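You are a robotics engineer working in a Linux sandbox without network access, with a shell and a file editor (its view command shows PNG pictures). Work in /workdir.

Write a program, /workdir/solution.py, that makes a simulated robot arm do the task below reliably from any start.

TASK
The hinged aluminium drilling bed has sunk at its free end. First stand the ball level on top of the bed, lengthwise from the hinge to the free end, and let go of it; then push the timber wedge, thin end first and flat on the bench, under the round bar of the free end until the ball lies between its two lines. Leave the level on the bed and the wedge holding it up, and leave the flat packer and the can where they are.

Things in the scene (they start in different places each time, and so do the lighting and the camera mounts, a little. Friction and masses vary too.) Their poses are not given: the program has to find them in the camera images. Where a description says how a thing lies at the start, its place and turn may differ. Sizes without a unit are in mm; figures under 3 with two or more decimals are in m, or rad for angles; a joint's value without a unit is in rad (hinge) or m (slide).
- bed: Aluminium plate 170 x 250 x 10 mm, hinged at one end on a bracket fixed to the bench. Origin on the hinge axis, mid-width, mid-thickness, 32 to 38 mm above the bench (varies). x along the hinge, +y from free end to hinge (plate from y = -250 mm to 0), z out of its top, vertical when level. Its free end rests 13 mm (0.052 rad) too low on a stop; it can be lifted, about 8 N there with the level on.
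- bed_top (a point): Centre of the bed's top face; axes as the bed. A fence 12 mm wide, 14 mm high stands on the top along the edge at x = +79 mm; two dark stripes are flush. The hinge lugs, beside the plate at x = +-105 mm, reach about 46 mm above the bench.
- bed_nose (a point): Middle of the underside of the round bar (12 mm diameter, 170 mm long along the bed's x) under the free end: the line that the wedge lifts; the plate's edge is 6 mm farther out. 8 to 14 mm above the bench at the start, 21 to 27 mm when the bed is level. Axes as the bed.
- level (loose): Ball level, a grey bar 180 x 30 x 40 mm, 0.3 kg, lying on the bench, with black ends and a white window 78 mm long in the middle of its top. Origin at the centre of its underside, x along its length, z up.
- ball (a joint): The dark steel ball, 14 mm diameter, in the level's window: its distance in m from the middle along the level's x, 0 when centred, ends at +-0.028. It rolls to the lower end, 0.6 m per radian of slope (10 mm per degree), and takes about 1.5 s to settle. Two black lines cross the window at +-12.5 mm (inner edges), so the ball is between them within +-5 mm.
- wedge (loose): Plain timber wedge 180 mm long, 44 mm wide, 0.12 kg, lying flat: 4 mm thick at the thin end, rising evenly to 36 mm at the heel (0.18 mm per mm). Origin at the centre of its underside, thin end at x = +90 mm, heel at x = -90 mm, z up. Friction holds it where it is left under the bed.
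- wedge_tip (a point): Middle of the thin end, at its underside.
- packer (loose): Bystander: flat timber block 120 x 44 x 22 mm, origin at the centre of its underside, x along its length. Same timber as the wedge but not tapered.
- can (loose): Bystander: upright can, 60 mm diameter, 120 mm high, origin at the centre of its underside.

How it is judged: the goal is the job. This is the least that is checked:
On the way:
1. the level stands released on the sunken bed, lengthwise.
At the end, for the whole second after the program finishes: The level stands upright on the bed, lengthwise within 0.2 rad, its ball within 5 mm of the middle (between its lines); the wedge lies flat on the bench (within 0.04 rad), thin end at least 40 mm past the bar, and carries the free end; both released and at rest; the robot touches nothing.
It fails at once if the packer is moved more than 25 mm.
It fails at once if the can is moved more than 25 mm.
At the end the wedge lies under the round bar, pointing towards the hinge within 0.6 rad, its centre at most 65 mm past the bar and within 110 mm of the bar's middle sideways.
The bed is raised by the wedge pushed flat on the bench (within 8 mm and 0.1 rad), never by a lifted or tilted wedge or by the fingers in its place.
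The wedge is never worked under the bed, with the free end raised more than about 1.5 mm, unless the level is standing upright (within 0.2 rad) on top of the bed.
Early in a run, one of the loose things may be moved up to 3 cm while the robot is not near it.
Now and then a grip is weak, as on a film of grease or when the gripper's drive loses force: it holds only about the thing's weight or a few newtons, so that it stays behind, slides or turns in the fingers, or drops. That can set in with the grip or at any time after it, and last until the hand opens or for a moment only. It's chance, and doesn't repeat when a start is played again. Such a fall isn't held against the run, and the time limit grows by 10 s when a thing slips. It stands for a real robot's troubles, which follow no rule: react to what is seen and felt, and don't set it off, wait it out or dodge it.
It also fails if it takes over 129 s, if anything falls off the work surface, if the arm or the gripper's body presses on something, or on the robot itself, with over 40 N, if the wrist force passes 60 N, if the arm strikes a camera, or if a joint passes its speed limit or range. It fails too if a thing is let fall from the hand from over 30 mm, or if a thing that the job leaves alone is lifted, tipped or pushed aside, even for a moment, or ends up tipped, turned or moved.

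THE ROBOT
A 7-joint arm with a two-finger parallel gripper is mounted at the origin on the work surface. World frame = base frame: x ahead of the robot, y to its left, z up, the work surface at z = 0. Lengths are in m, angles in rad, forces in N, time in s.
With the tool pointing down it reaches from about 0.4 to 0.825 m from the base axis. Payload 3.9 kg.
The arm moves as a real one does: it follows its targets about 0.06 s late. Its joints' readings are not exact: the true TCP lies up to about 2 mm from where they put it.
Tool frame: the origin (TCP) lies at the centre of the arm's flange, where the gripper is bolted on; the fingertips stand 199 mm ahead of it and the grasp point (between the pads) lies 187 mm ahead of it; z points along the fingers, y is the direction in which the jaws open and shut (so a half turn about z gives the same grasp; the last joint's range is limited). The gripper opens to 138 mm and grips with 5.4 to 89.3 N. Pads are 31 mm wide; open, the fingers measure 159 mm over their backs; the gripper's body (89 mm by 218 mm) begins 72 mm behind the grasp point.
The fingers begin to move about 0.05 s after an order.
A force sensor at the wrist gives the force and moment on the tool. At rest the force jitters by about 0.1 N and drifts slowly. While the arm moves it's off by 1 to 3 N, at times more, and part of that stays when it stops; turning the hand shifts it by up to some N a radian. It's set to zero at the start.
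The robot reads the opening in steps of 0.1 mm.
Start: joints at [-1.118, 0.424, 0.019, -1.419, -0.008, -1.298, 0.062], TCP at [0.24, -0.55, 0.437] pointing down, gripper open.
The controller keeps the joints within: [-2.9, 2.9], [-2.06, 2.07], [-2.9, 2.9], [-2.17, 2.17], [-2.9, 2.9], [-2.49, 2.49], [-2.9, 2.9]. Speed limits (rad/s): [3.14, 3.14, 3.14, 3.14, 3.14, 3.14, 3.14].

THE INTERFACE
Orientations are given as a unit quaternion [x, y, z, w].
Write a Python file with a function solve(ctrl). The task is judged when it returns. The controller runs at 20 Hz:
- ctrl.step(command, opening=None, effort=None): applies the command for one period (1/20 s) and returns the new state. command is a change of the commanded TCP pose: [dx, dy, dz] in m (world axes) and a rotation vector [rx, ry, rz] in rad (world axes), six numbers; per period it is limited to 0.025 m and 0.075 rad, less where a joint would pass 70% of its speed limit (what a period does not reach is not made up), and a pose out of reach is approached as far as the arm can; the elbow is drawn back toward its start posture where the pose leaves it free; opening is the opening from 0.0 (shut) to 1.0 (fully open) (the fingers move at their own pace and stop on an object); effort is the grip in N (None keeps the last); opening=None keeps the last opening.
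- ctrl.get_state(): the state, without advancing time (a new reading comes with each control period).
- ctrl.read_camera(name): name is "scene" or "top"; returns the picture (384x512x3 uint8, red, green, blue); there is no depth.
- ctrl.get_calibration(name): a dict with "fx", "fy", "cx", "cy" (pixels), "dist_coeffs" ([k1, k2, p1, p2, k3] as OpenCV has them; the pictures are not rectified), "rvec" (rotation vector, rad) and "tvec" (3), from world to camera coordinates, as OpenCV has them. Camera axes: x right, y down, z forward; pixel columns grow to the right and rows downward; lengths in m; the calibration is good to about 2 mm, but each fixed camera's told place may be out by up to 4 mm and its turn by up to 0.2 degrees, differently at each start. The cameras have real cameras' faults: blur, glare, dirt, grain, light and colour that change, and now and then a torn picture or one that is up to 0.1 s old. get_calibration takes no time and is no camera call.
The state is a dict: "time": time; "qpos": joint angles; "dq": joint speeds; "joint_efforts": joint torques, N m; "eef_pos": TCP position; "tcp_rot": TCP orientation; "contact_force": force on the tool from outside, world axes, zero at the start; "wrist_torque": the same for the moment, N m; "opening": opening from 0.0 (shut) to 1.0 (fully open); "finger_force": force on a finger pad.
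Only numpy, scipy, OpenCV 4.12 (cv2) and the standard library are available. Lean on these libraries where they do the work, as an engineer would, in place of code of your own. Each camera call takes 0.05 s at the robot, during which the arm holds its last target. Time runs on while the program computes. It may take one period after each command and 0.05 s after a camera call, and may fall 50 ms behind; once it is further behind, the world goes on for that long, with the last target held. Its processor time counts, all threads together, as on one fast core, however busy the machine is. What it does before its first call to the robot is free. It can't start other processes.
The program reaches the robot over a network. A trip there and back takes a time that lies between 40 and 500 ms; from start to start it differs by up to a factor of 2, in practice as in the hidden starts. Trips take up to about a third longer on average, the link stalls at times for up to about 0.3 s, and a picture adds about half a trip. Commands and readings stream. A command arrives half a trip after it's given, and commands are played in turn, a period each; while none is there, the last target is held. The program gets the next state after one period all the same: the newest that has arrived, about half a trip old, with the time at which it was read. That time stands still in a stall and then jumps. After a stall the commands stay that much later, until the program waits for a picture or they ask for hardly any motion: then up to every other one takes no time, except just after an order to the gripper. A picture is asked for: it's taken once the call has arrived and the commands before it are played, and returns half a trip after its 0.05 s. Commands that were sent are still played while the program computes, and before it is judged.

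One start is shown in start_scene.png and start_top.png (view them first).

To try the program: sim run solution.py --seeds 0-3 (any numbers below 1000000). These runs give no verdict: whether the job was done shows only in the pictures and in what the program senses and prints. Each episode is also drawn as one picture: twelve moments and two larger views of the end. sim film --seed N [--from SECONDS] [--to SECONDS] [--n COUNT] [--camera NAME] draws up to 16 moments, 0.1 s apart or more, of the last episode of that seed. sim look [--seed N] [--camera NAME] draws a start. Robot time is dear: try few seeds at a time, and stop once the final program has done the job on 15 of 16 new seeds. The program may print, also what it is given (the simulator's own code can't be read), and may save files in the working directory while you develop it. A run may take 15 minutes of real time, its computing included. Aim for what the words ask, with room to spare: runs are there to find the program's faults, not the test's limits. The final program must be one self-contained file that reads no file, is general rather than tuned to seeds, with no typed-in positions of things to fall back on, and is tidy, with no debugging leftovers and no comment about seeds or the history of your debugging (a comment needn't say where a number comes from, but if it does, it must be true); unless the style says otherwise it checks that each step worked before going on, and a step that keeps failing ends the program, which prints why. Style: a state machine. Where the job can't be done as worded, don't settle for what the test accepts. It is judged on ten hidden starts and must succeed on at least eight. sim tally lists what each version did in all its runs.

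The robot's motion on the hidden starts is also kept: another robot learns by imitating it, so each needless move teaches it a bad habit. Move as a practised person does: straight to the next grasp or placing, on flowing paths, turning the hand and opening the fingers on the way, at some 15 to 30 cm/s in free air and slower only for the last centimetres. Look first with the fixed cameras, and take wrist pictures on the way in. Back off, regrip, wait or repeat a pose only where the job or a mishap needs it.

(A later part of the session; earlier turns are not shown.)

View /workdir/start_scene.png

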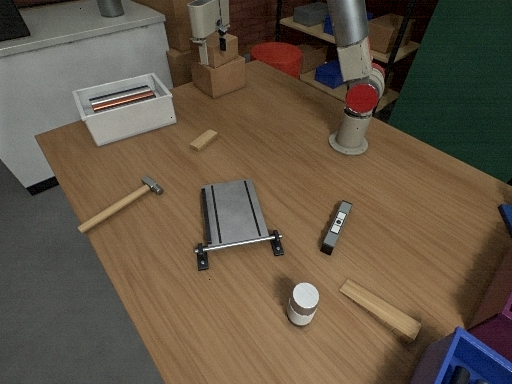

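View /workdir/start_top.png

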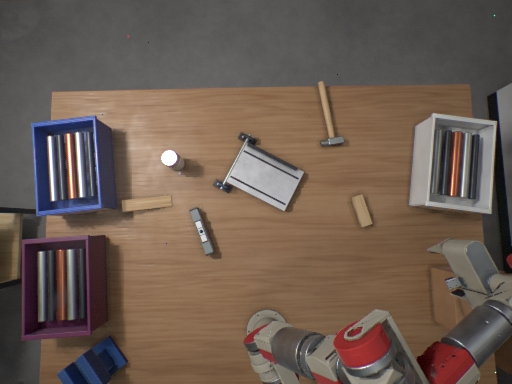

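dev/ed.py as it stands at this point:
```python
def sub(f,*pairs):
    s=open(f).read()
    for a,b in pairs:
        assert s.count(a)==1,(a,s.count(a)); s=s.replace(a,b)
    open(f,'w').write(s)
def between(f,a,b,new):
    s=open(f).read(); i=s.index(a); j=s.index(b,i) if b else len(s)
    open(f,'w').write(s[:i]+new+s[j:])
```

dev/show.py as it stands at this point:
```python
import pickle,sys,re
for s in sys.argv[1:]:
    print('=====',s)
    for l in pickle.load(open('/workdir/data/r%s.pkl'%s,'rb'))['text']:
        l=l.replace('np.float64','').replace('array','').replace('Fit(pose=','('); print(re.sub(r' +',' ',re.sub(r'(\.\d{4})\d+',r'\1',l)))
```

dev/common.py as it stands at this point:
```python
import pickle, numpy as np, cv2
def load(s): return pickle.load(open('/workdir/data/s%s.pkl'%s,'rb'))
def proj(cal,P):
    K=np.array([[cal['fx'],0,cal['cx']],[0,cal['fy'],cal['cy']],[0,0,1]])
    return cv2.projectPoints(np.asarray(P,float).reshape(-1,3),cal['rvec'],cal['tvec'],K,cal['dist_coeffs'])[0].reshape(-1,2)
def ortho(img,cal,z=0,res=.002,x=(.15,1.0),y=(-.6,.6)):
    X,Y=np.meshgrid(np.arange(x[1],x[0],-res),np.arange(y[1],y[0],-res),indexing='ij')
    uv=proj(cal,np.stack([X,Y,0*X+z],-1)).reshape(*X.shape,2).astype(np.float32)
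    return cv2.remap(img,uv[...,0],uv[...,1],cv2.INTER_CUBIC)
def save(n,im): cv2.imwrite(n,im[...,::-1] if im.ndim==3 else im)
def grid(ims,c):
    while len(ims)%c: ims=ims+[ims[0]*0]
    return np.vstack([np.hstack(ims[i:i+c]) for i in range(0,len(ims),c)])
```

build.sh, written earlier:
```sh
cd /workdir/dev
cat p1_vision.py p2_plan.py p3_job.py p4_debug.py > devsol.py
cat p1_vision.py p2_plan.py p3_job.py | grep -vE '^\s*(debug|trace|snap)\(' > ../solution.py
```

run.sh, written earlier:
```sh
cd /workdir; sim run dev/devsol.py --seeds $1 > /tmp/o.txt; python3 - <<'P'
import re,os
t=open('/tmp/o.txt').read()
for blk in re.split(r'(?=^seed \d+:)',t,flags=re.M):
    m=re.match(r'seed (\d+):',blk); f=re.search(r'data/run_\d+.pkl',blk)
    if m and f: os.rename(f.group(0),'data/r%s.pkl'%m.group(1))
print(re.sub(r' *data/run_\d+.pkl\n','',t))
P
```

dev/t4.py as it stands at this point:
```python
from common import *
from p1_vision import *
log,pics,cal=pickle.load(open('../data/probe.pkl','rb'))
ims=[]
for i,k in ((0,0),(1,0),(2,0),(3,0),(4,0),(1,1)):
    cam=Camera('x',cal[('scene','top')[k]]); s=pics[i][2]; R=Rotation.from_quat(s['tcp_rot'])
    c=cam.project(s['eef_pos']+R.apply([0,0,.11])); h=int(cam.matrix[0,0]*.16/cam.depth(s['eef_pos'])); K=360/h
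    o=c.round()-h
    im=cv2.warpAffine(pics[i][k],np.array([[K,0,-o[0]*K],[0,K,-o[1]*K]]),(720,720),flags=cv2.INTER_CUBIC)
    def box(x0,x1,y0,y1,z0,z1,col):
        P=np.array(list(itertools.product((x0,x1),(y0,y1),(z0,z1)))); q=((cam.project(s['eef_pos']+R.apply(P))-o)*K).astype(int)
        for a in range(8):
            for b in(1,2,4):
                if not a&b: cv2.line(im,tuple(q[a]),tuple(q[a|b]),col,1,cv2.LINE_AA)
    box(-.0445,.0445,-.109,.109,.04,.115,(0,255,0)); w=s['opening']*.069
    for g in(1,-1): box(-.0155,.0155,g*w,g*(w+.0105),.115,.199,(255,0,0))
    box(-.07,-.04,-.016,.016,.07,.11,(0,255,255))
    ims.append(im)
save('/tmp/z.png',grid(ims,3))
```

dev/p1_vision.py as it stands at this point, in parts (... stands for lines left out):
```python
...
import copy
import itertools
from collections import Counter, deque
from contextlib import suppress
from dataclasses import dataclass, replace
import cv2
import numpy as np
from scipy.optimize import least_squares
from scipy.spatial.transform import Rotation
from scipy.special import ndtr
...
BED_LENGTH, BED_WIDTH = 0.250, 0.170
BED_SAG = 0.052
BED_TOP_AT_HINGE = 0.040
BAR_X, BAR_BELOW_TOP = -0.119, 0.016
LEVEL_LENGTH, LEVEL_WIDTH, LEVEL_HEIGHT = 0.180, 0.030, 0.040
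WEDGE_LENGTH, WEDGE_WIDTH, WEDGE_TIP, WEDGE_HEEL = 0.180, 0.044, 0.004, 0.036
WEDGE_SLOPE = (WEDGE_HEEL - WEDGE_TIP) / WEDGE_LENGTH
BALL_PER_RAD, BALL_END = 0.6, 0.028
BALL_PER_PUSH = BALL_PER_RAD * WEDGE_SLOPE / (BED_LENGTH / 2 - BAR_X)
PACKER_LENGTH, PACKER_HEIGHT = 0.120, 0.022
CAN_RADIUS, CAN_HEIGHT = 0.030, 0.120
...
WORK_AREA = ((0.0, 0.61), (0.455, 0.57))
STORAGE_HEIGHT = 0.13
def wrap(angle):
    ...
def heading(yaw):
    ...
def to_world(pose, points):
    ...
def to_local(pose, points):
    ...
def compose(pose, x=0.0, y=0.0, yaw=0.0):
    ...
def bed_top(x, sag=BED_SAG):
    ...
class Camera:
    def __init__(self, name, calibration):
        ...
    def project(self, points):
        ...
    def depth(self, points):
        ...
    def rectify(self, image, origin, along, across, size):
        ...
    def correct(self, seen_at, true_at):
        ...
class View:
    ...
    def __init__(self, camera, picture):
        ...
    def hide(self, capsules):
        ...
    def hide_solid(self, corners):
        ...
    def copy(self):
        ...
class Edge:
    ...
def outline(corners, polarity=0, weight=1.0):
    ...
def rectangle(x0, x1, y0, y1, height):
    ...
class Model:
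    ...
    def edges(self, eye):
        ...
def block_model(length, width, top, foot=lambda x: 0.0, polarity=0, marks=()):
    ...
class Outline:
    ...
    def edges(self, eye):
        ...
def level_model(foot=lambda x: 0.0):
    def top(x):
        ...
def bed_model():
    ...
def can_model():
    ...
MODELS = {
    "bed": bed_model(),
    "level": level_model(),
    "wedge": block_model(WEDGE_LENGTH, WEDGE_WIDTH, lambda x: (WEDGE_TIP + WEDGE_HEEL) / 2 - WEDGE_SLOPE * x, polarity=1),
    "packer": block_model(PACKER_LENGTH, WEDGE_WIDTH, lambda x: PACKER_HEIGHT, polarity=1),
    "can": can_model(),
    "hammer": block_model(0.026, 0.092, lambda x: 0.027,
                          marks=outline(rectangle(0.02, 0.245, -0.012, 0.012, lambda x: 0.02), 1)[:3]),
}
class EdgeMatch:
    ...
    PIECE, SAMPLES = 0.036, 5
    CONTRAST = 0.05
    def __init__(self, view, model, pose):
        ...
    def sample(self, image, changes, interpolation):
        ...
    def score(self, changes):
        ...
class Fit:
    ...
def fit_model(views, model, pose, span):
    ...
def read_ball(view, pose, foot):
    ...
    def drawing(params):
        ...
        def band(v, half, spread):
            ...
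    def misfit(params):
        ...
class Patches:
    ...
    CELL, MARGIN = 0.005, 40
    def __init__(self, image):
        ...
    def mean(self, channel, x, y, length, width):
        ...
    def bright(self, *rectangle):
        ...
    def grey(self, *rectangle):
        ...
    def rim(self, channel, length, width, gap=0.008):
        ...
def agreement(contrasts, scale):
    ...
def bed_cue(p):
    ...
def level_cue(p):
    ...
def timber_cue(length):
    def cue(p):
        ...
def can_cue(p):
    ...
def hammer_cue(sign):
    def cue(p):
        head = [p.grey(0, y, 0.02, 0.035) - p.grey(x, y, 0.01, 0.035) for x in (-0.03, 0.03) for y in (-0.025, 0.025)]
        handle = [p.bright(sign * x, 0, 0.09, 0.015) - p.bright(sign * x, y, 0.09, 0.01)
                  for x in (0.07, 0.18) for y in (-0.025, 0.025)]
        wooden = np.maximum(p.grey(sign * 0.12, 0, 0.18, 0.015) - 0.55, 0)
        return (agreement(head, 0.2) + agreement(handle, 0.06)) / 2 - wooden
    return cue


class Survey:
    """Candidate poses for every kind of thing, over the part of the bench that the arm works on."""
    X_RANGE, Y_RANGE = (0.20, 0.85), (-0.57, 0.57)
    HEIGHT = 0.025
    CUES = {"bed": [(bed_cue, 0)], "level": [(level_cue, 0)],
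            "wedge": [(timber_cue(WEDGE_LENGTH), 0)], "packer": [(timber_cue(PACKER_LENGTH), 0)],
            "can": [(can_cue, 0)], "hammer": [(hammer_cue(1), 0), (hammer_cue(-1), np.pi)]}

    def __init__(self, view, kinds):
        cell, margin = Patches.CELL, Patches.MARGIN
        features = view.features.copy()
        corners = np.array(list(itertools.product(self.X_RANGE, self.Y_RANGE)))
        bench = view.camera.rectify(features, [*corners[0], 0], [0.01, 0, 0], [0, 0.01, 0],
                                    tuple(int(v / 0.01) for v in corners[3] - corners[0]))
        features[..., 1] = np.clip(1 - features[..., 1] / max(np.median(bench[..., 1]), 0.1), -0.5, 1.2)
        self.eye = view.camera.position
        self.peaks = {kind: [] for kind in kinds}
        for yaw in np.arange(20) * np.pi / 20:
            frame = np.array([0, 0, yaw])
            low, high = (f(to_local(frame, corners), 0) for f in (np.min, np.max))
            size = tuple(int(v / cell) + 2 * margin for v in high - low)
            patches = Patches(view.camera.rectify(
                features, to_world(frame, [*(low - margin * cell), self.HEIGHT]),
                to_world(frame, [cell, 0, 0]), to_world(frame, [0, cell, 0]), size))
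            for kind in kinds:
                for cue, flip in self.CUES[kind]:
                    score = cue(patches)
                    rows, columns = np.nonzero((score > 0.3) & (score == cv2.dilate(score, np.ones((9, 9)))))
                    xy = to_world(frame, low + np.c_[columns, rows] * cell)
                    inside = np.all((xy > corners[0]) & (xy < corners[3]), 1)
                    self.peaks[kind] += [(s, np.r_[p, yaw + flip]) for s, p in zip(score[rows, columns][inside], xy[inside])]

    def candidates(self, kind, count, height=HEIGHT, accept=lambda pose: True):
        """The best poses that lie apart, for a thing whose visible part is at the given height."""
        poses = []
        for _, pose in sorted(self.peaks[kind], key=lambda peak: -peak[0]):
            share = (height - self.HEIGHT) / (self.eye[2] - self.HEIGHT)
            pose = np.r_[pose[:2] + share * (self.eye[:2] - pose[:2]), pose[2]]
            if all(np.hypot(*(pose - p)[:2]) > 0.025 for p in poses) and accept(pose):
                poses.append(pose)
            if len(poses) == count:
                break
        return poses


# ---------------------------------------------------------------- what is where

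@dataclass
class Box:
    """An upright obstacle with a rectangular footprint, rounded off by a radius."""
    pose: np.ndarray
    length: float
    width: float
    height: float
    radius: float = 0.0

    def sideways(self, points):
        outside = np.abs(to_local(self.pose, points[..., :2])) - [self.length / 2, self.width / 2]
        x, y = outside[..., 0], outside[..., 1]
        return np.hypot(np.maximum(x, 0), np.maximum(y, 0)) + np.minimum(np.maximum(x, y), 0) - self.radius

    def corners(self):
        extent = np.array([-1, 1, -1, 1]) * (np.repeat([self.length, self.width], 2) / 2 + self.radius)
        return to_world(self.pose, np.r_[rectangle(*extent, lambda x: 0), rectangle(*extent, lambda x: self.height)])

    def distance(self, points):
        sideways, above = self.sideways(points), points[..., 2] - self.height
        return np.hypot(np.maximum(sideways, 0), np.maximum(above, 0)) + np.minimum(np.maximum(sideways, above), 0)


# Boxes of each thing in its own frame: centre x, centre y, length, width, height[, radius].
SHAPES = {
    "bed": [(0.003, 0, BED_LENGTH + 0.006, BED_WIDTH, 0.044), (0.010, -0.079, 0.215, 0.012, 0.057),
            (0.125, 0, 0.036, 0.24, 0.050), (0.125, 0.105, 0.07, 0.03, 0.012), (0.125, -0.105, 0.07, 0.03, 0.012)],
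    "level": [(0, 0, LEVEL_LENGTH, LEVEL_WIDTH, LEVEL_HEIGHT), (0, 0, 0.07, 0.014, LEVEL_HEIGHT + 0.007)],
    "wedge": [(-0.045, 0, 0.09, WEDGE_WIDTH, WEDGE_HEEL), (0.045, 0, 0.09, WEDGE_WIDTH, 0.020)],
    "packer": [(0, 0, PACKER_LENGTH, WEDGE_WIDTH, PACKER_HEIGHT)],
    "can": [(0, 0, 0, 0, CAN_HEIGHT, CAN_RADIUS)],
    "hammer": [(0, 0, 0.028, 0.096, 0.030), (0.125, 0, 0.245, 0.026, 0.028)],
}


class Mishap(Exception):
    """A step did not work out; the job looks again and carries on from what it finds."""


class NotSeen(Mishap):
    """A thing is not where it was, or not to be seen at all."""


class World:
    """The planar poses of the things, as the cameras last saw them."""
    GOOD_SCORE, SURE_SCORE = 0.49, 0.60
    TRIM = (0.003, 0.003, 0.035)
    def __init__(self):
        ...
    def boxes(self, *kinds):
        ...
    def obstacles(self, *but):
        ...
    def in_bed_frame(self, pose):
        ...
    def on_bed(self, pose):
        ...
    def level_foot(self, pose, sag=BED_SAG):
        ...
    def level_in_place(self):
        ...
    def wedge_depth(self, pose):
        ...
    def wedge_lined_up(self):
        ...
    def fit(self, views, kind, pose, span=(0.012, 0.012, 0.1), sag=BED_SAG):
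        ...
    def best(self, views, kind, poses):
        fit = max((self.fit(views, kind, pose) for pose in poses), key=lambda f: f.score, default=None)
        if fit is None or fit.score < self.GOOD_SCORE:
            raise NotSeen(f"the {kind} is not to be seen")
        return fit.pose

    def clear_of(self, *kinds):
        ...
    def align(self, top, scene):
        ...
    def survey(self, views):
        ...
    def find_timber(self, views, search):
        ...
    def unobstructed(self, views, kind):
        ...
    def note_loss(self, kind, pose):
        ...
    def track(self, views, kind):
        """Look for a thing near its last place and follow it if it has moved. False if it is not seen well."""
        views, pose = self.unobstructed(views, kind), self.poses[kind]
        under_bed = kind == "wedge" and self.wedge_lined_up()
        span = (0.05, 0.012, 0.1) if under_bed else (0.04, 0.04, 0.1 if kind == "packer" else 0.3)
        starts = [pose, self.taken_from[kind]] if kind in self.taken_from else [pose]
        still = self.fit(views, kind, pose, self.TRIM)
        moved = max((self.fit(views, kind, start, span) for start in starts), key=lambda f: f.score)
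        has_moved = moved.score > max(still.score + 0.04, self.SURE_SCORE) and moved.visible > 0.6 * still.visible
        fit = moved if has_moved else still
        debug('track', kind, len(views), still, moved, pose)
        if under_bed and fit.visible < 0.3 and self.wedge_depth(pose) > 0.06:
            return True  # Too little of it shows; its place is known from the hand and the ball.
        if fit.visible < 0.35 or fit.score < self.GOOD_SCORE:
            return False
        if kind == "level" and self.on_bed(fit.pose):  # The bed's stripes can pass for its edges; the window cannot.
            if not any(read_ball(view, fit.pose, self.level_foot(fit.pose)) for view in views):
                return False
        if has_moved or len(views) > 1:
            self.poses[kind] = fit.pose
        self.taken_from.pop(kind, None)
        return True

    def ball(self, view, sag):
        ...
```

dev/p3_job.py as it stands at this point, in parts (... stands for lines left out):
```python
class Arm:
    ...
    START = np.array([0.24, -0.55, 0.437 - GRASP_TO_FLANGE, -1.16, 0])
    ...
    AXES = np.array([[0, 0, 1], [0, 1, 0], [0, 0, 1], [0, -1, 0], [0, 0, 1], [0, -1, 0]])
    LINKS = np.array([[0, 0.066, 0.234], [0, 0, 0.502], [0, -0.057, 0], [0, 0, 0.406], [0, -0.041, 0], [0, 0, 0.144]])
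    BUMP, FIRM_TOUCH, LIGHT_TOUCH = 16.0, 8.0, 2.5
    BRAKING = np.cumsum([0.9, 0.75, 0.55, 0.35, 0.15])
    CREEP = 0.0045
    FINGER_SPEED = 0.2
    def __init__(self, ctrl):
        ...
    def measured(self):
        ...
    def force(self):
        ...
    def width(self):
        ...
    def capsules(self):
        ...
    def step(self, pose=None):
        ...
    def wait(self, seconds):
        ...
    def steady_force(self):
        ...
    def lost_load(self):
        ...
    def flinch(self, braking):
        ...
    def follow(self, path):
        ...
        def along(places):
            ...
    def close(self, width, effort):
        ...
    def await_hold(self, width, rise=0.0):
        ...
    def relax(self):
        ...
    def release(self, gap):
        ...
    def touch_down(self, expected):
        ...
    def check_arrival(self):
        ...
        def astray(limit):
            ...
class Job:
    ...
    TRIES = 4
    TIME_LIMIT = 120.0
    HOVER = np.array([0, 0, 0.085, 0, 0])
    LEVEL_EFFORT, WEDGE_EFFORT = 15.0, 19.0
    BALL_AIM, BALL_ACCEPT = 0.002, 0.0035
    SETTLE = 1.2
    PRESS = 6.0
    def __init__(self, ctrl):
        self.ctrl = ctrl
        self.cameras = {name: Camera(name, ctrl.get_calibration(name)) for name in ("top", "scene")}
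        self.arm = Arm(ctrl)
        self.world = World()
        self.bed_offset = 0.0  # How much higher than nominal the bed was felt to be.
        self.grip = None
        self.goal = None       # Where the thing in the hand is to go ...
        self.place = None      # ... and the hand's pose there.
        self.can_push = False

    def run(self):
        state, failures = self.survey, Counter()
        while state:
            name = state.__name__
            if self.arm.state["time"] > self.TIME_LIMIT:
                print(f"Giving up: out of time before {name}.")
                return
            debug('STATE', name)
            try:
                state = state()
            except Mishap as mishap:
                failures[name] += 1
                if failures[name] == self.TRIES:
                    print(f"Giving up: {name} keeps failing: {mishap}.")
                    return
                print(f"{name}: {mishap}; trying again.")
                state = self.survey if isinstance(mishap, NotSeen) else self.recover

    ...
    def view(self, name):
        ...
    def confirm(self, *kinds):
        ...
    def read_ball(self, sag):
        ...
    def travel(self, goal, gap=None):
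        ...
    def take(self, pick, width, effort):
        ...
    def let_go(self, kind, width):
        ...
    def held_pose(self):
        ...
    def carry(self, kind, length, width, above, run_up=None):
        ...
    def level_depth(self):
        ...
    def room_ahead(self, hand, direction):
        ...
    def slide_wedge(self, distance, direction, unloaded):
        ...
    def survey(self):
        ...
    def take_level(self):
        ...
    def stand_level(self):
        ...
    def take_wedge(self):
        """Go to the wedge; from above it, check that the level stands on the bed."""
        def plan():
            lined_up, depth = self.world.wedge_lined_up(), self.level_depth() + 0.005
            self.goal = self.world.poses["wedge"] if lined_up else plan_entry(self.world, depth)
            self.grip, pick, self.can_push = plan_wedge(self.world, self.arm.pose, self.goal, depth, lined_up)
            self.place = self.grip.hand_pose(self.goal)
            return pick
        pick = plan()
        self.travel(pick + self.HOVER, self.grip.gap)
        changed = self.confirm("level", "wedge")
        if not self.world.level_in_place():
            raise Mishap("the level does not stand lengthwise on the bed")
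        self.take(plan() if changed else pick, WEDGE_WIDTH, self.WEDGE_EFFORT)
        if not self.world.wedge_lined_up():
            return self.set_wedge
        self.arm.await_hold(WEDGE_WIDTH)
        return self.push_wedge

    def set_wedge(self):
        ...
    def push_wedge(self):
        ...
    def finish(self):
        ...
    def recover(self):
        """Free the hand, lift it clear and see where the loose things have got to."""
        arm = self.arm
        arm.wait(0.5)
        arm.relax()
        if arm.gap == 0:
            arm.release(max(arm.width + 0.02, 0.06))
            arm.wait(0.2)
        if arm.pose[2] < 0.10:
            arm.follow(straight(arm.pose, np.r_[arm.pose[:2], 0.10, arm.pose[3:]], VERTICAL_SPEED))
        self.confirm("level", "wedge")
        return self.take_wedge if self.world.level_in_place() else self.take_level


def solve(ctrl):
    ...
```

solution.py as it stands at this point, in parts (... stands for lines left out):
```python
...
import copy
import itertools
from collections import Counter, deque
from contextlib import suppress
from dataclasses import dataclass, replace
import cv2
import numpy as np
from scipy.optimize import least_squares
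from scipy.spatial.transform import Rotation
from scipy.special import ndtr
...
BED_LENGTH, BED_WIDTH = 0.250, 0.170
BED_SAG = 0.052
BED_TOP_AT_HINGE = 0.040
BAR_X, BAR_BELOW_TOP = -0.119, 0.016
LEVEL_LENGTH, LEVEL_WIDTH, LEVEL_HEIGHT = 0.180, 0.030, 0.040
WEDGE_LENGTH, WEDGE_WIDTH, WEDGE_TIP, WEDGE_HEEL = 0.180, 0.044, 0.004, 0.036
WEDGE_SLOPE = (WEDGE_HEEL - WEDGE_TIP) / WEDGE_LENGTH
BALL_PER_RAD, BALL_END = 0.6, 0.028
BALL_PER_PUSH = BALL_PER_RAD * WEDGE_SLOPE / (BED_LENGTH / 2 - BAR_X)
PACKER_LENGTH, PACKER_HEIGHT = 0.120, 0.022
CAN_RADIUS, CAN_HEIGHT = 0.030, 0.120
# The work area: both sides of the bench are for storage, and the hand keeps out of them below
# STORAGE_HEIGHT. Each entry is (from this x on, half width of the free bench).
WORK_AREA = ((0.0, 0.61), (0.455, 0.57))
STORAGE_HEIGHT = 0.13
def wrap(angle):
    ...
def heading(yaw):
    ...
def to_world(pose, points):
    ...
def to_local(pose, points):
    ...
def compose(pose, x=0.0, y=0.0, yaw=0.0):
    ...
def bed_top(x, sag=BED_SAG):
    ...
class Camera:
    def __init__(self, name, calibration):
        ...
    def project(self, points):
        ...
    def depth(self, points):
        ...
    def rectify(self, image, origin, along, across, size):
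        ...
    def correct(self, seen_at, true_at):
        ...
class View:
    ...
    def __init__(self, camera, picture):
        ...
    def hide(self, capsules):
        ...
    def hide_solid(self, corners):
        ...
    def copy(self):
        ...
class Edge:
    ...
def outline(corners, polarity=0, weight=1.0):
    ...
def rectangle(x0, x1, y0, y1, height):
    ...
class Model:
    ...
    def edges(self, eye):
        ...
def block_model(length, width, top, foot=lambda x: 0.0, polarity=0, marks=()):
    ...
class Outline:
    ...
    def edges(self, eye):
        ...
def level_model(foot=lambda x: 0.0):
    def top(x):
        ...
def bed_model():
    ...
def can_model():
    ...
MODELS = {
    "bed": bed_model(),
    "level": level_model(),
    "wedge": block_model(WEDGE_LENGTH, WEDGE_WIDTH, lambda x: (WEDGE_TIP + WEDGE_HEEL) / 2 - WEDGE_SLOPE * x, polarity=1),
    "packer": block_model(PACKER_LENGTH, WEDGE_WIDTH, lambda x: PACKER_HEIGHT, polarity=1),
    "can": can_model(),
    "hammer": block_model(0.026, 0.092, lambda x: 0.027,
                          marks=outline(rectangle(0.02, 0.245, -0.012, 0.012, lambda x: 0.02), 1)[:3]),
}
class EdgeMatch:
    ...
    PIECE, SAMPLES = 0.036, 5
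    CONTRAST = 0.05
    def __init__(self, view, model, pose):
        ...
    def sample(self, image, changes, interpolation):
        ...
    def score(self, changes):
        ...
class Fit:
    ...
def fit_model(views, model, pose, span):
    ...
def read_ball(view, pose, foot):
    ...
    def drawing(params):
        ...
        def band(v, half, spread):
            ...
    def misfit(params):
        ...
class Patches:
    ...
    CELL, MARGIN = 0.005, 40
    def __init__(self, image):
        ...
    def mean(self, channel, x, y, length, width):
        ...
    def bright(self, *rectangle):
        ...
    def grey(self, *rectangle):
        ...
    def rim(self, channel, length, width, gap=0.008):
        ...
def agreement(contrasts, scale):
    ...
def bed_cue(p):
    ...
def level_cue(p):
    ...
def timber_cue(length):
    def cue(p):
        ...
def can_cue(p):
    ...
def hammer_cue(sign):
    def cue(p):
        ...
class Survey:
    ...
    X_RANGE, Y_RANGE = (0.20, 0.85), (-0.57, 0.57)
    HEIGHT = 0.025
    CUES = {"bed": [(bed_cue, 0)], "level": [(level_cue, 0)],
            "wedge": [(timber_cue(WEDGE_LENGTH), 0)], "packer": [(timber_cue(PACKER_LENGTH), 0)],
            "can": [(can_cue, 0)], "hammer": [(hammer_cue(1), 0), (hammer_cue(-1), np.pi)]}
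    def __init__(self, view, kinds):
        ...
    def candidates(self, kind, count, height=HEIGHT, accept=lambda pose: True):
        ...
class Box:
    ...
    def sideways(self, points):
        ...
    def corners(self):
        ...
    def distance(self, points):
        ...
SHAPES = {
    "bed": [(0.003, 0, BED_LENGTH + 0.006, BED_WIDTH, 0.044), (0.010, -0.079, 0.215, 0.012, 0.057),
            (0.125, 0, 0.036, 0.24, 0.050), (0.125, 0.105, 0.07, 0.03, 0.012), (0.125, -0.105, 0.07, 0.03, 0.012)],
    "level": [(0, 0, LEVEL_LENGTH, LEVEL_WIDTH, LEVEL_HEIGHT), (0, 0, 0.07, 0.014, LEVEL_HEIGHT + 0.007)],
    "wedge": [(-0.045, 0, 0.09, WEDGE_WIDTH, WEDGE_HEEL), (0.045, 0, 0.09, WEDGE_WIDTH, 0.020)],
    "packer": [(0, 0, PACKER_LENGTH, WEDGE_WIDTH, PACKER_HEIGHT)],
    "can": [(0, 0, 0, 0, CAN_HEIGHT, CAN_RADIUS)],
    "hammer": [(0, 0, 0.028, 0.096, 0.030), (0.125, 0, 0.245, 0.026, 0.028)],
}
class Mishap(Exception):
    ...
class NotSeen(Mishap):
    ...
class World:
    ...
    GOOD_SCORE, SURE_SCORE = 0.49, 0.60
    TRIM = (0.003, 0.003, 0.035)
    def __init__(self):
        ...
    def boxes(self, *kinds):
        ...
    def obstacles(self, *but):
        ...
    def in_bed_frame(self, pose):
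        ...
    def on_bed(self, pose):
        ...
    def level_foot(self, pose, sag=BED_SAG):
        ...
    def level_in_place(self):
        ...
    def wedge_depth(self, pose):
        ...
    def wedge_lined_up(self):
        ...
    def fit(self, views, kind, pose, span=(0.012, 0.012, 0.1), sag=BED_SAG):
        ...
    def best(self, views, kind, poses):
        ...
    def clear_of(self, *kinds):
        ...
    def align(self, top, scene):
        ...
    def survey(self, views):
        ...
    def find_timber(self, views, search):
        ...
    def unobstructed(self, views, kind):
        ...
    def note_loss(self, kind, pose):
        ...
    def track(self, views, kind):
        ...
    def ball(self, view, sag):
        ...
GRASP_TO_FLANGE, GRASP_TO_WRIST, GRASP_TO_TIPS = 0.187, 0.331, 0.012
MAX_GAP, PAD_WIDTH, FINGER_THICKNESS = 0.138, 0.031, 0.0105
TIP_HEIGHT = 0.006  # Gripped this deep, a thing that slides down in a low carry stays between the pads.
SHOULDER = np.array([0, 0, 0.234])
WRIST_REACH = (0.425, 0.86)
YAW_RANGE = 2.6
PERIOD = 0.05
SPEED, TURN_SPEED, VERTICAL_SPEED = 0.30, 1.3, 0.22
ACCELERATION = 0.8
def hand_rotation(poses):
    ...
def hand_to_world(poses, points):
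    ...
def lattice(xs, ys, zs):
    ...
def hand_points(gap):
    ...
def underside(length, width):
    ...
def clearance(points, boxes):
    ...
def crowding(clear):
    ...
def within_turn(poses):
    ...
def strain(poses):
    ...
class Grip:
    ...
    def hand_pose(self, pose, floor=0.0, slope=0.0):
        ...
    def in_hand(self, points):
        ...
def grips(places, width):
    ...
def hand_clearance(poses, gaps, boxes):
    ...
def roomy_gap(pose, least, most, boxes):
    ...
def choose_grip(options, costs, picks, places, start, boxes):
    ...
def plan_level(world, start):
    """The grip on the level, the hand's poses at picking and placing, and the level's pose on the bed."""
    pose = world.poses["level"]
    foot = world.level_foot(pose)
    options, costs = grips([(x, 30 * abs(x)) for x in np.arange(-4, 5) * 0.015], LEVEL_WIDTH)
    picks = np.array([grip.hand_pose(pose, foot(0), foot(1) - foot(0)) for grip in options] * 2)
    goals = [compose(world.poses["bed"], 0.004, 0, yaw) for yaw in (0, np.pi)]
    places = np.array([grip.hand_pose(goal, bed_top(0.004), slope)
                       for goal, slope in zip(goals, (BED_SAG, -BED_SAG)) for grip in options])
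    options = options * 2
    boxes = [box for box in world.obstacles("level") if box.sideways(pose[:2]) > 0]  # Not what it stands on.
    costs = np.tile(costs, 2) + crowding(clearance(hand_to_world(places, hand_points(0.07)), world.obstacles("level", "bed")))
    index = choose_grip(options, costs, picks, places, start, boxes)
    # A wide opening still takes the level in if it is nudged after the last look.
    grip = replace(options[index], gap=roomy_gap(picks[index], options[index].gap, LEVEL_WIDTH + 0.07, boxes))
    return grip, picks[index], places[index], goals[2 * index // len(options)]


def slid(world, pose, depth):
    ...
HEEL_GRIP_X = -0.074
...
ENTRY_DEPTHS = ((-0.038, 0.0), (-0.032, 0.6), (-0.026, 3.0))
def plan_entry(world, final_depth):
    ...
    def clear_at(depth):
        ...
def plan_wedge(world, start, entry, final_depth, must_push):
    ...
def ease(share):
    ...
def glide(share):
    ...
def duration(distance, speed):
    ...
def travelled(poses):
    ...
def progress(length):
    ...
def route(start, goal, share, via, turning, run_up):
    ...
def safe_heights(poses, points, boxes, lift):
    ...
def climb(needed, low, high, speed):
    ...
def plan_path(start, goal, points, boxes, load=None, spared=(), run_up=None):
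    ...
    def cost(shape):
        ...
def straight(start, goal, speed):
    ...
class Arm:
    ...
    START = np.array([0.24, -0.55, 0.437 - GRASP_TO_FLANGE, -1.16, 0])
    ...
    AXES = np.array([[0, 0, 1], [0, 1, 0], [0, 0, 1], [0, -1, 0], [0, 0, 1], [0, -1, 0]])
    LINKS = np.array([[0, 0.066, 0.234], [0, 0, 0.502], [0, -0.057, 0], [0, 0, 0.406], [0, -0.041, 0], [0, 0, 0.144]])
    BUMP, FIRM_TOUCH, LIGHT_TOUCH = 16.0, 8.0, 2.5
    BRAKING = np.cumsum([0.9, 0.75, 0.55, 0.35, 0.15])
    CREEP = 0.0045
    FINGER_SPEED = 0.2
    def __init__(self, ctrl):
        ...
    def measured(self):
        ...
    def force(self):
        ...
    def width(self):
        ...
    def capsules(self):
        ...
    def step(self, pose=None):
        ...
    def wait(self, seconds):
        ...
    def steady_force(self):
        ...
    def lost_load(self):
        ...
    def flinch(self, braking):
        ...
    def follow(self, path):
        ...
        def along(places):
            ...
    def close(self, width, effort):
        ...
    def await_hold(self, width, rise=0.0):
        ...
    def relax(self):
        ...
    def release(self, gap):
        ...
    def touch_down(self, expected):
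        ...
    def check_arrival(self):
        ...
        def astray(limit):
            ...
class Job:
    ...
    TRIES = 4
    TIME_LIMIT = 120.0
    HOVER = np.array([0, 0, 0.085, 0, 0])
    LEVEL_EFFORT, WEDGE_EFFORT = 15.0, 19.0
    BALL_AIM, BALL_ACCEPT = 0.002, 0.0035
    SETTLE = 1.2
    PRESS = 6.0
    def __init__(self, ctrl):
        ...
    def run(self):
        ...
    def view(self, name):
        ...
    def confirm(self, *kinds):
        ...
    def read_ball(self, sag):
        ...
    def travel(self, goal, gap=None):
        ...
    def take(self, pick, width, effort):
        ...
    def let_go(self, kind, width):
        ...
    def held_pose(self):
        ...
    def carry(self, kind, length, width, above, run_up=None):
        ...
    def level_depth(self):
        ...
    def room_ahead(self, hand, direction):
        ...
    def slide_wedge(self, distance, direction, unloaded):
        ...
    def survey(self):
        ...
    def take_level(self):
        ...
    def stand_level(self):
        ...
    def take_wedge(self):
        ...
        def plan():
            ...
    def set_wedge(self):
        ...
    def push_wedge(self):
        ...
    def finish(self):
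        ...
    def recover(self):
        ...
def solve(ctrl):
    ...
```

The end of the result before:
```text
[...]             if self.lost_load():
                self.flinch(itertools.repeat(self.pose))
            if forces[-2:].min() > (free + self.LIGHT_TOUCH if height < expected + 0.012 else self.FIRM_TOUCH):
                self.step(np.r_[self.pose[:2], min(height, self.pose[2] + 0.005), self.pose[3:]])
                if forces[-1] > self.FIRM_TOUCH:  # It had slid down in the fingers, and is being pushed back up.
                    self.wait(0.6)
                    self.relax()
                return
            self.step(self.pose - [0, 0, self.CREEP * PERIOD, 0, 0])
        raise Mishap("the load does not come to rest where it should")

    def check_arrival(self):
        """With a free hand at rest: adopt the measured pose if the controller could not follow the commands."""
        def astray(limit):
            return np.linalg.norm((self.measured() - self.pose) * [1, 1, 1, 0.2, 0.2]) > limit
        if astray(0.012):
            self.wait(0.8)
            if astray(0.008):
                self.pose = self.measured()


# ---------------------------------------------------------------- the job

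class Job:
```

```bash
cd /workdir/dev && python3 - <<'P'
from ed import *
sub('p1_vision.py',("BALL_PER_RAD, BALL_END = 0.6, 0.028","BALL_PER_RAD = 0.6"))
sub('p2_plan.py',("""    costs = np.tile(costs, 2) + crowding(clearance(hand_to_world(places, hand_points(0.07)), world.obstacles("level", "bed")))
""","""    at_place = clearance(hand_to_world(places, hand_points(0.07)), world.obstacles("level", "bed"))
    costs = np.tile(costs, 2) + crowding(at_place)
"""))
P
sh build.sh; cd ..; md5sum solution.py; sim run solution.py --seeds 200-203
```

```text
af0f9d8b02dae0897f3249f5cfdbccf2  solution.py
seed 200: ran (31.32 s, 0.68 s of it while the program computed)
  peaks (forces smoothed over 0.04 s; joint_speed as a share of its limit): {'wrist_N': 13.86, 'joint_speed': 0.4}
  printed:
    Done: the ball is +0.6 mm from the middle.
seed 201: ran (29.74 s, 1.04 s of it while the program computed)
  peaks (forces smoothed over 0.04 s; joint_speed as a share of its limit): {'wrist_N': 15.57, 'joint_speed': 0.37}
  printed:
    Done: the ball is -0.6 mm from the middle.
seed 202: ran (26.51 s, 0.56 s of it while the program computed)
  peaks (forces smoothed over 0.04 s; joint_speed as a share of its limit): {'wrist_N': 16.02, 'joint_speed': 0.26}
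  printed:
    Done: the ball is -0.1 mm from the middle.
seed 203: ran (49.36 s, 1.38 s of it while the program computed)
  peaks (forces smoothed over 0.04 s; joint_speed as a share of its limit): {'wrist_N': 22.26, 'joint_speed': 0.38}
  printed:
    take_level: the level is not where it was; trying again.
    Done: the ball is +0.1 mm from the middle.
seed 200 drawn, picture: /workdir/pics/film_73_200.png
seed 201 drawn, picture: /workdir/pics/film_73_201.png
seed 202 drawn, picture: /workdir/pics/film_73_202.png
seed 203 drawn, picture: /workdir/pics/film_73_203.png
4 run
```

View /workdir/pics/film_73_203.png

```bash
cd /workdir; sim film --seed 203 --from 0 --to 7.5 --n 12; sim tally | tail -3
```

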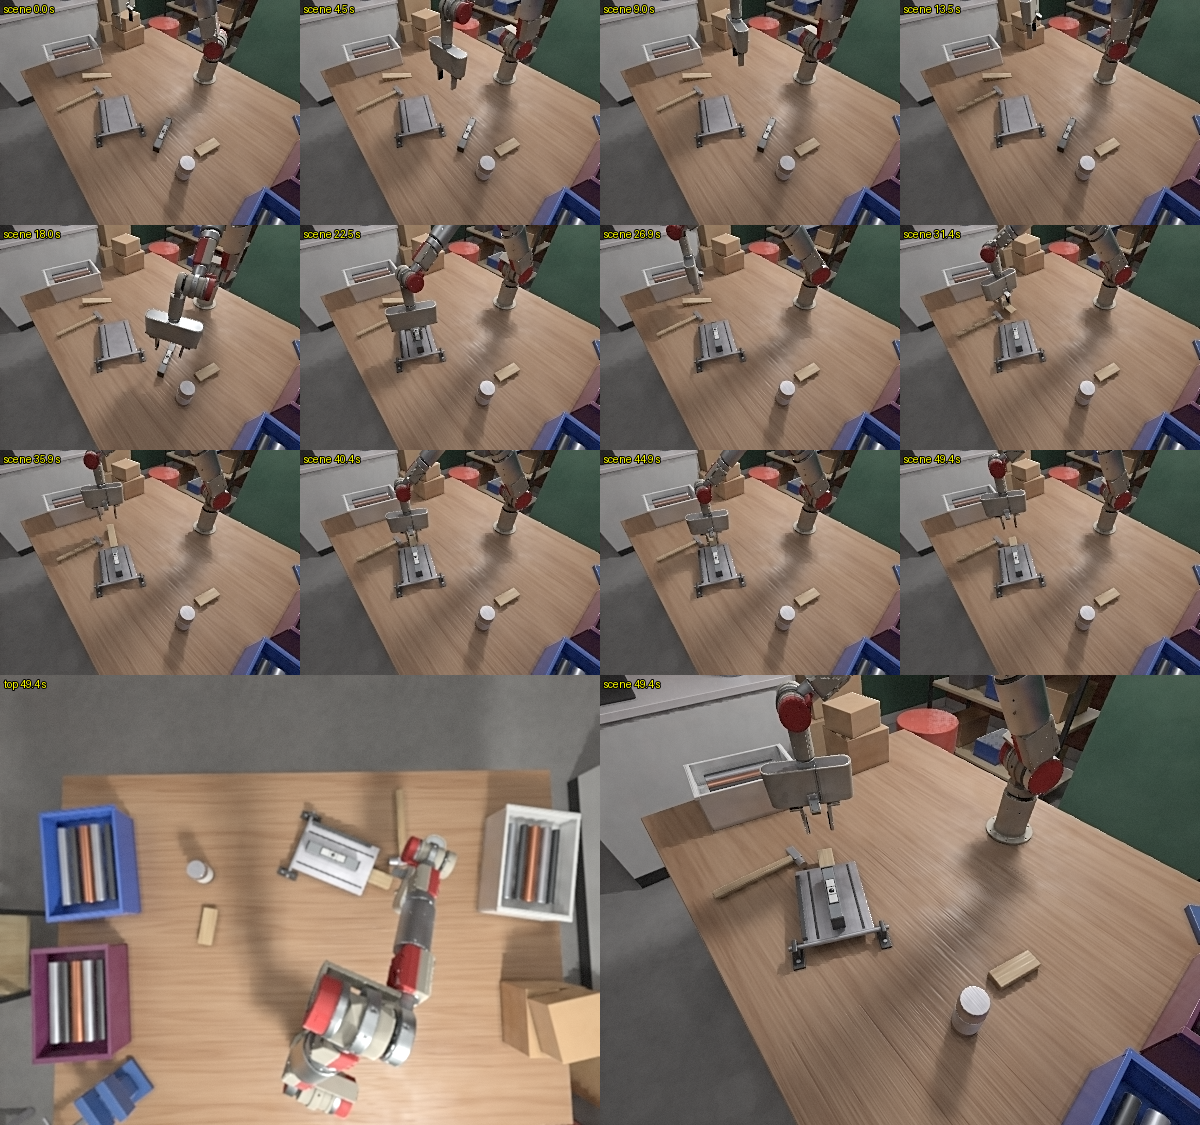

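```text
picture: /workdir/pics/part_6_203.png
version 20, dev/devsol.py: 4 runs, on seeds 100-103; peak wrist force 20 N, highest fall 1 mm, largest shift of a thing to be left alone 0 mm
version 21, dev/devsol.py: 4 runs, on seeds 25-26,103-104; peak wrist force 18 N, highest fall 0 mm, largest shift of a thing to be left alone 0 mm
version 22, solution.py as it stands: 4 runs, on seeds 200-203; peak wrist force 22 N, highest fall 0 mm, largest shift of a thing to be left alone 0 mm
```

View /workdir/pics/part_6_203.png

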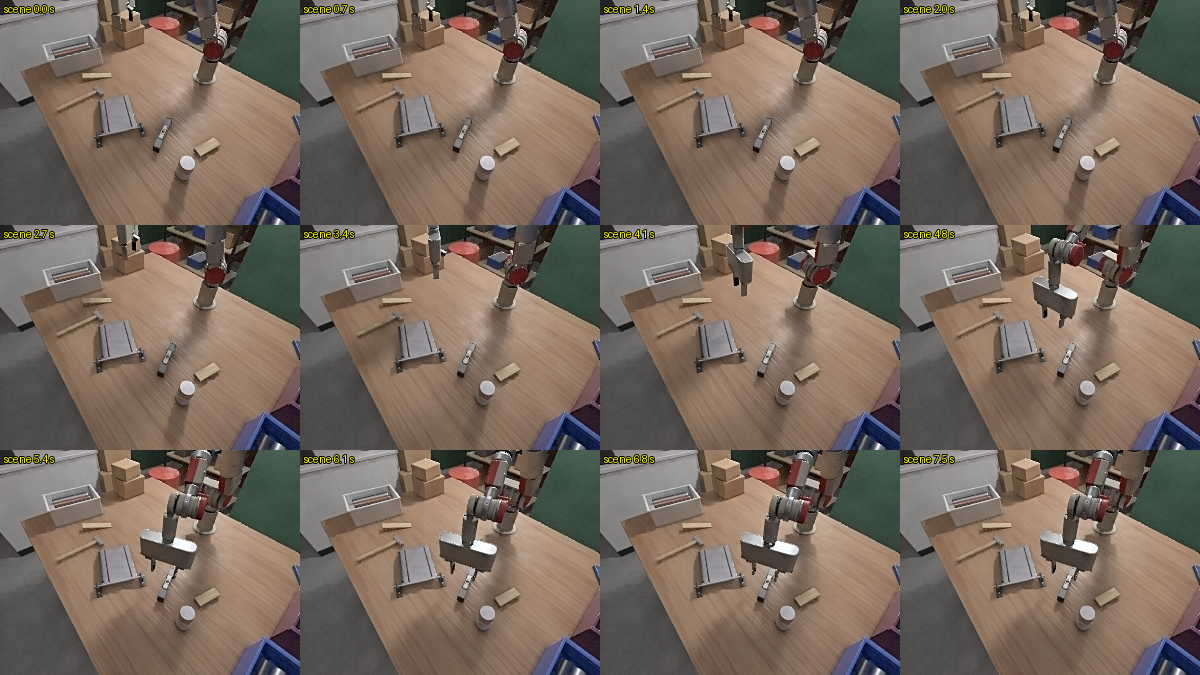

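```bash
cd /workdir/dev; sh run.sh 203; python3 show.py 203 | grep -vE 'sync|track (can|packer)' | head -40
```

```text
seed 203: ran (78.13 s, 2.67 s of it while the program computed)
  peaks (forces smoothed over 0.04 s; joint_speed as a share of its limit): {'wrist_N': 21.7, 'joint_speed': 0.38}
  printed:
    take_level: the level is not where it was; trying again.
    stand_level: the load slipped out of the fingers; trying again.
    take_level: the level is not where it was; trying again.
    Done: the ball is +2.0 mm from the middle.
seed 203 drawn, picture: /workdir/pics/film_74_203.png
1 run

===== 203
0.00 STATE survey
1.02 poses {'bed': ([ 0.6398, -0.0761, 1.1501]), 'level': ([0.5354, 0.1659, 0.4829]), 'can': ([0.5974, 0.3563, 1.0996]), 'hammer': ([ 0.629 , -0.3103, 0. ]), 'wedge': ([ 0.5636, -0.446 , 2.7365]), 'packer': ([0.4214, 0.3438, 2.9612])}
1.02 STATE take_level
1.02 grip Grip(x=(0.0), z=(0.0180), flip=0, pitch=(0.0), gap=0.07) clear 0.0289 [0.] [0.]
1.02 path (0.45, None, None) top 0.2500 n 73 0 0
5.78 track level 1 (([0.5368, 0.1587, 0.4012]), score=0.2328, visible=0.8543) (([0.5188, 0.1783, 0.4579]), score=0.4952, visible=0.6814) [0.5354 0.1659 0.4829]
6.50 track level 2 (([0.5363, 0.1588, 0.4012]), score=0.2620, visible=1.1250) (([0.5188, 0.1783, 0.4579]), score=0.5089, visible=0.7220) [0.5354 0.1659 0.4829]
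6.50 STATE survey
6.50 path (0.45, None, None) top 0.2500 n 73 0 0
11.52 poses {'bed': ([ 0.6398, -0.0761, 1.1501]), 'level': ([0.5188, 0.1782, 0.479 ]), 'can': ([0.5973, 0.3564, 1.0996]), 'hammer': ([ 0.629 , -0.3103, 0. ]), 'wedge': ([ 0.5639, -0.4461, 2.7365]), 'packer': ([0.4214, 0.3439, 2.969 ])}
11.52 STATE take_level
11.52 grip Grip(x=(0.0), z=(0.0180), flip=0, pitch=(0.0), gap=0.07) clear 0.0380 [0.] [0.]
11.52 path (0.45, None, None) top 0.2500 n 74 0 0
16.27 track level 1 (([0.5174, 0.1775, 0.4712]), score=0.4574, visible=0.9273) (([0.5188, 0.1782, 0.464 ]), score=0.4538, visible=0.9651) [0.5188 0.1782 0.479 ]
17.06 track level 2 (([0.5174, 0.1775, 0.4712]), score=0.5019, visible=1.1125) (([0.5188, 0.1782, 0.464 ]), score=0.4980, visible=1.1503) [0.5188 0.1782 0.479 ]
17.06 track wedge 2 (([ 0.5633, -0.4458, 2.7365]), score=0.7368, visible=1.9999) (([ 0.5635, -0.4459, 2.7365]), score=0.7370, visible=1.9999) [ 0.5639 -0.4461 2.7365]
17.06 grip Grip(x=(0.0), z=(0.0180), flip=0, pitch=(0.0), gap=0.07) clear 0.0380 [0.] [0.]
17.06 path (None, None, None) top 0.1030 n 18 0 0
18.25 STATE stand_level
18.25 path (None, None, None) top 0.0816 n 44 3 4
19.00 closed 0.0301 14.9617 0.0029 0.0004
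20.16 STATE recover
21.75 track level 1 (([0.5184, 0.1749, 0.4883]), score=0.5083, visible=1.0000) (([0.5185, 0.1751, 0.4862]), score=0.5084, visible=1.0000) [0.5169 0.1764 0.4844]
21.75 track wedge 1 (([ 0.5628, -0.4478, 2.7404]), score=0.6093, visible=0.9999) (([ 0.563 , -0.4477, 2.7465]), score=0.6092, visible=0.9999) [ 0.5633 -0.4458 2.7365]
21.75 STATE take_level
21.75 grip Grip(x=(0.0), z=(0.0180), flip=0, pitch=(0.0), gap=0.07) clear 0.0380 [0.] [0.]
21.75 path (None, None, None) top 0.1113 n 28 0 0
23.88 track level 1 (([0.519 , 0.1752, 0.4883]), score=0.4443, visible=0.9633) (([0.5189, 0.1754, 0.4894]), score=0.4438, visible=0.9650) [0.5169 0.1764 0.4844]
24.68 track level 2 (([0.519 , 0.1752, 0.4883]), score=0.4889, visible=1.1485) (([0.5192, 0.1751, 0.5044]), score=0.4865, visible=1.1485) [0.5169 0.1764 0.4844]
24.68 STATE survey
24.68 path (0.45, None, None) top 0.2500 n 74 0 0
29.81 poses {'bed': ([ 0.6398, -0.0761, 1.1501]), 'level': ([0.5183, 0.175 , 0.5101]), 'can': ([0.5973, 0.3564, 1.0996]), 'hammer': ([ 0.629 , -0.3103, 0. ]), 'wedge': ([ 0.5639, -0.4461, 2.7365]), 'packer': ([0.4214, 0.3439, 2.969 ])}
29.81 STATE take_level
29.81 grip Grip(x=(0.0), z=(0.0180), flip=0, pitch=(0.0), gap=0.07) clear 0.0380 [0.] [0.]
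29.81 path (0.45, None, None) top 0.2500 n 74 0 0
34.59 track level 1 (([0.5189, 0.1753, 0.4907]), score=0.4764, visible=0.9633) (([0.5187, 0.1752, 0.4901]), score=0.4765, visible=0.9633) [0.5183 0.175 0.5101]
35.19 track level 2 (([0.5189, 0.1753, 0.4907]), score=0.5075, visible=1.1079) (([0.5187, 0.1752, 0.4901]), score=0.5076, visible=1.1079) [0.5183 0.175 0.5101]
35.19 track wedge 2 (([ 0.5633, -0.4458, 2.7365]), score=0.7398, visible=1.9999) (([ 0.5635, -0.4459, 2.7365]), score=0.7400, visible=1.9999) [ 0.5639 -0.4461 2.7365]
35.19 grip Grip(x=(0.0), z=(0.0180), flip=0, pitch=(0.0), gap=0.07) clear 0.0380 [0.] [0.]
```

```bash
cd /workdir/dev && python3 - <<'P'
from common import *
import pickle
L=pickle.load(open('../data/r203.pkl','rb'))
ims=[]
import devsol; from devsol import *
for i in (0,1,2,3,6,8,9,10):
    p=L['pics'][i]; P={'level':np.array([.5188,.1782,.47])}
    cam=Camera(p[0],L['cal'][p[0]]); cam.matrix=[q for q in L['pics'] if q[0]==p[0]][-1][5]
    c=cam.project(to_world(P['level'],[0,0,.02])).round().astype(int)
    im=p[1].copy(); m=cv2.morphologyEx(p[2],cv2.MORPH_GRADIENT,np.ones((2,2)))>0; im[m]=(0,255,0)
    im=cv2.resize(im[c[1]-40:c[1]+40,c[0]-40:c[0]+40],None,fx=5,fy=5,interpolation=cv2.INTER_CUBIC)
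    ims.append(im)
save('/tmp/z.png',grid(ims,4))
P
python3 show.py 0 7 8 9 10 11 12 13 15 16 17 18 24 25 26 100 101 102 103 104 203 | grep -E 'track (level|wedge)' | sed -E 's/\(\(\[[^]]*\]\), //g' | awk '{print $3,$4,$5,$7,$6}' | tr -d 'score=,)' | sort -k1,1 -k4,4n | awk '{c[$1]++; if(c[$1]<=14)print}'
```

View /tmp/z.png

```text
lvl 1 0.4443 0.4438 viibl0.9633
lvl 1 0.4574 0.4538 viibl0.9273
lvl 1 0.4760 0.4700 viibl1.0000
lvl 1 0.4764 0.4765 viibl0.9633
lvl 2 0.4889 0.4865 viibl1.1485
lvl 1 0.4900 0.4882 viibl1.0000
lvl 1 0.2328 0.4952 viibl0.8543
lvl 2 0.5019 0.4980 viibl1.1125
lvl 1 0.5056 0.5051 viibl1.0000
lvl 1 0.5061 0.5058 viibl1.0000
lvl 2 0.5075 0.5076 viibl1.1079
lvl 1 0.5083 0.5084 viibl1.0000
lvl 2 0.2620 0.5089 viibl1.1250
lvl 1 0.5252 0.5255 viibl1.0000
wdg 1 0.5522 0.5522 viibl0.7578
wdg 2 0.5927 0.5930 viibl0.9999
wdg 1 0.5978 0.5977 viibl0.9999
wdg 1 0.6053 0.6057 viibl0.9999
wdg 1 0.6093 0.6092 viibl0.9999
wdg 1 0.6203 0.6225 viibl0.4123
wdg 1 0.6284 0.6282 viibl0.7538
wdg 1 0.6303 0.6304 viibl0.9999
wdg 1 0.3022 0.6308 viibl0.9999
wdg 2 0.6343 0.6344 viibl1.7507
wdg 1 0.5282 0.6351 viibl0.4179
wdg 1 0.6355 0.6353 viibl0.9999
wdg 2 0.6381 0.6378 viibl1.5191
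wdg 1 0.4639 0.6401 viibl0.9999
```

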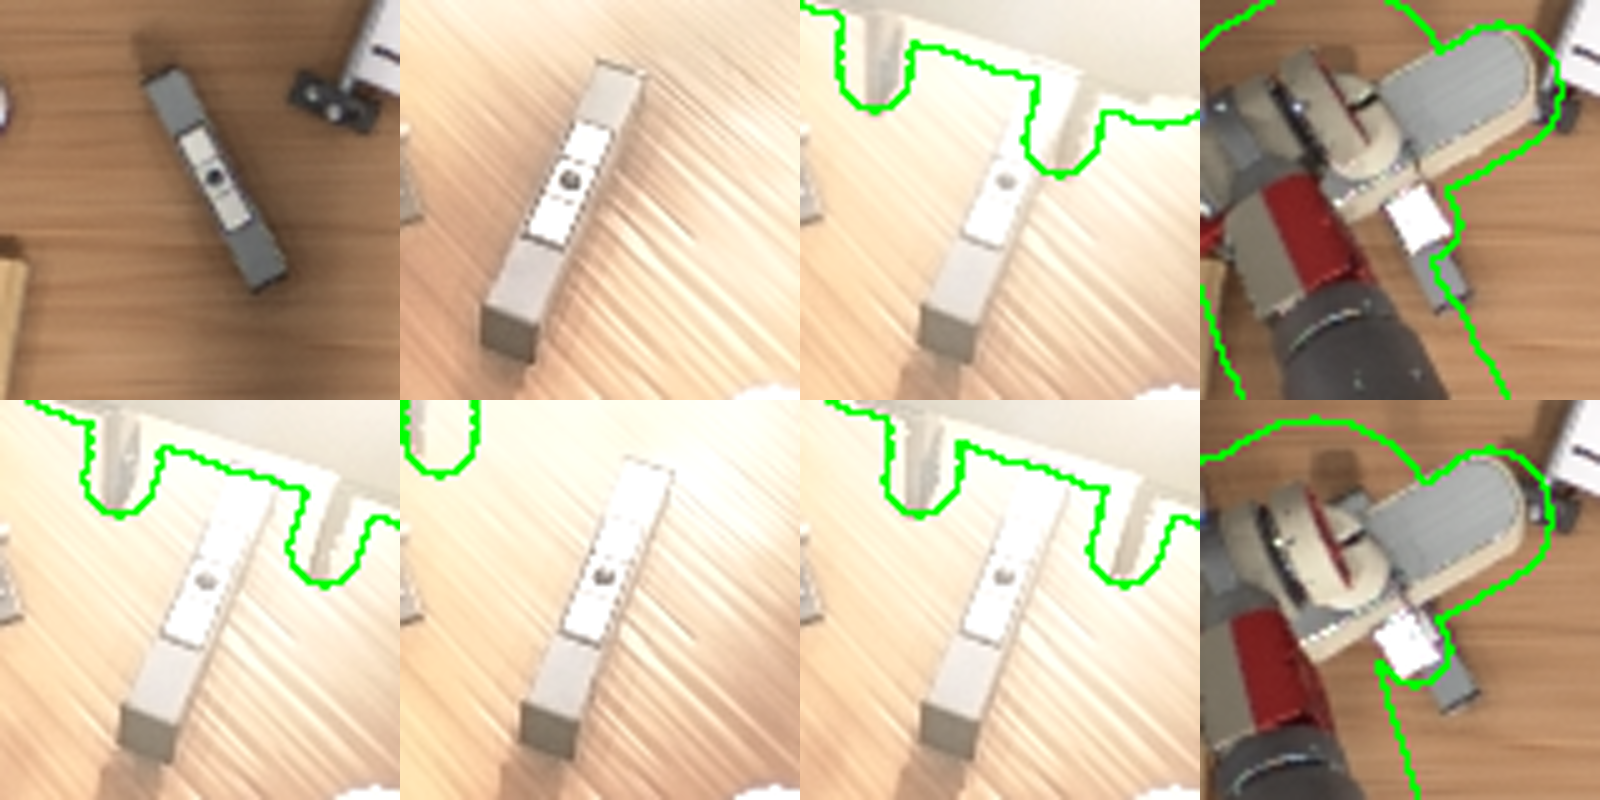

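```bash
cd /workdir/dev && python3 - <<'P'
from ed import *
sub('p1_vision.py',("    GOOD_SCORE, SURE_SCORE = 0.49, 0.60\n","    FAINT_SCORE, GOOD_SCORE, SURE_SCORE = 0.39, 0.49, 0.60\n"),
("""        has_moved = moved.score > max(still.score + 0.04, self.SURE_SCORE) and moved.visible > 0.6 * still.visible
        fit = moved if has_moved else still
""","""        # Glare washes edges out, so a faint match counts if it is clearly the best one around.
        needed = min(max(still.score + 0.04, self.SURE_SCORE), max(still.score + 0.2, self.FAINT_SCORE + 0.04))
        has_moved = moved.score > needed and moved.visible > 0.6 * still.visible
        unrivalled = has_moved or np.all(np.abs(moved.pose - still.pose) < self.TRIM)
        fit = moved if has_moved else still
"""),
("fit.score < self.GOOD_SCORE:\n            return False","fit.score < (self.FAINT_SCORE if unrivalled else self.GOOD_SCORE):\n            return False"))
sub('p3_job.py',("        self.can_push = False\n","        self.can_push = False\n        self.last_try = False\n"),
("""                state = self.survey if isinstance""","""                self.last_try = failures[name] == self.TRIES - 1
                state = self.survey if isinstance"""),
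("""        self.confirm("level", "wedge")
        return""","""        if self.last_try:
            return self.survey
        self.confirm("level", "wedge")
        return"""))
P
sh build.sh; cat > replay.py <<'P'
# every tracking look in the logs again: with the true start pose, and with the thing "absent" (start pose far off)
import pickle,glob,sys
import devsol; devsol.VERBOSE=False
from devsol import *
rng=np.random.default_rng(0); n=collections=Counter(); bad=[]
for f in sorted(glob.glob('../data/r[0-9]*.pkl')):
    L=pickle.load(open(f,'rb'))
    if len(L['pics'][0])<6: continue
    for i,p in enumerate(L['pics']):
        if p[0]!='scene' or 'wedge' not in p[4] or i>5: continue
        cam=Camera('scene',L['cal']['scene']); cam.matrix=p[5]; v=View(cam,p[1]); v.hidden=p[2]
        for kind in ('level','wedge','packer','can'):
            W=World(); W.poses=dict(p[4]); old=W.poses[kind]; ok=W.track([v],kind); d=np.hypot(*(W.poses[kind]-old)[:2])
            n[kind,bool(ok),bool(d>0)]+=1
            if d>0 and kind in('packer','can'): bad.append((f,i,kind,round(d,3)))
        for kind in ('level','wedge'):
            W=World(); W.poses=dict(p[4])
            for _ in range(50):
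                q=np.array([rng.uniform(.3,.7),rng.uniform(-.4,.4),rng.uniform(0,6)])
                if min(b.sideways(q[:2]) for b in W.obstacles())>.09: break
            W.poses[kind]=q; n['absent',kind,bool(W.track([v],kind))]+=1
for k in sorted(n,key=str): print(k,n[k])
print(bad)
P
python3 replay.py
```

```text
('absent', 'level', False) 95
('absent', 'wedge', False) 95
('can', True, False) 95
('level', False, False) 7
('level', True, False) 74
('level', True, True) 14
('packer', False, False) 8
('packer', True, False) 85
('packer', True, True) 2
('wedge', True, False) 82
('wedge', True, True) 13
[('../data/r3.pkl', 4, 'packer', np.float64(0.021)), ('../data/r3.pkl', 5, 'packer', np.float64(0.016))]
```

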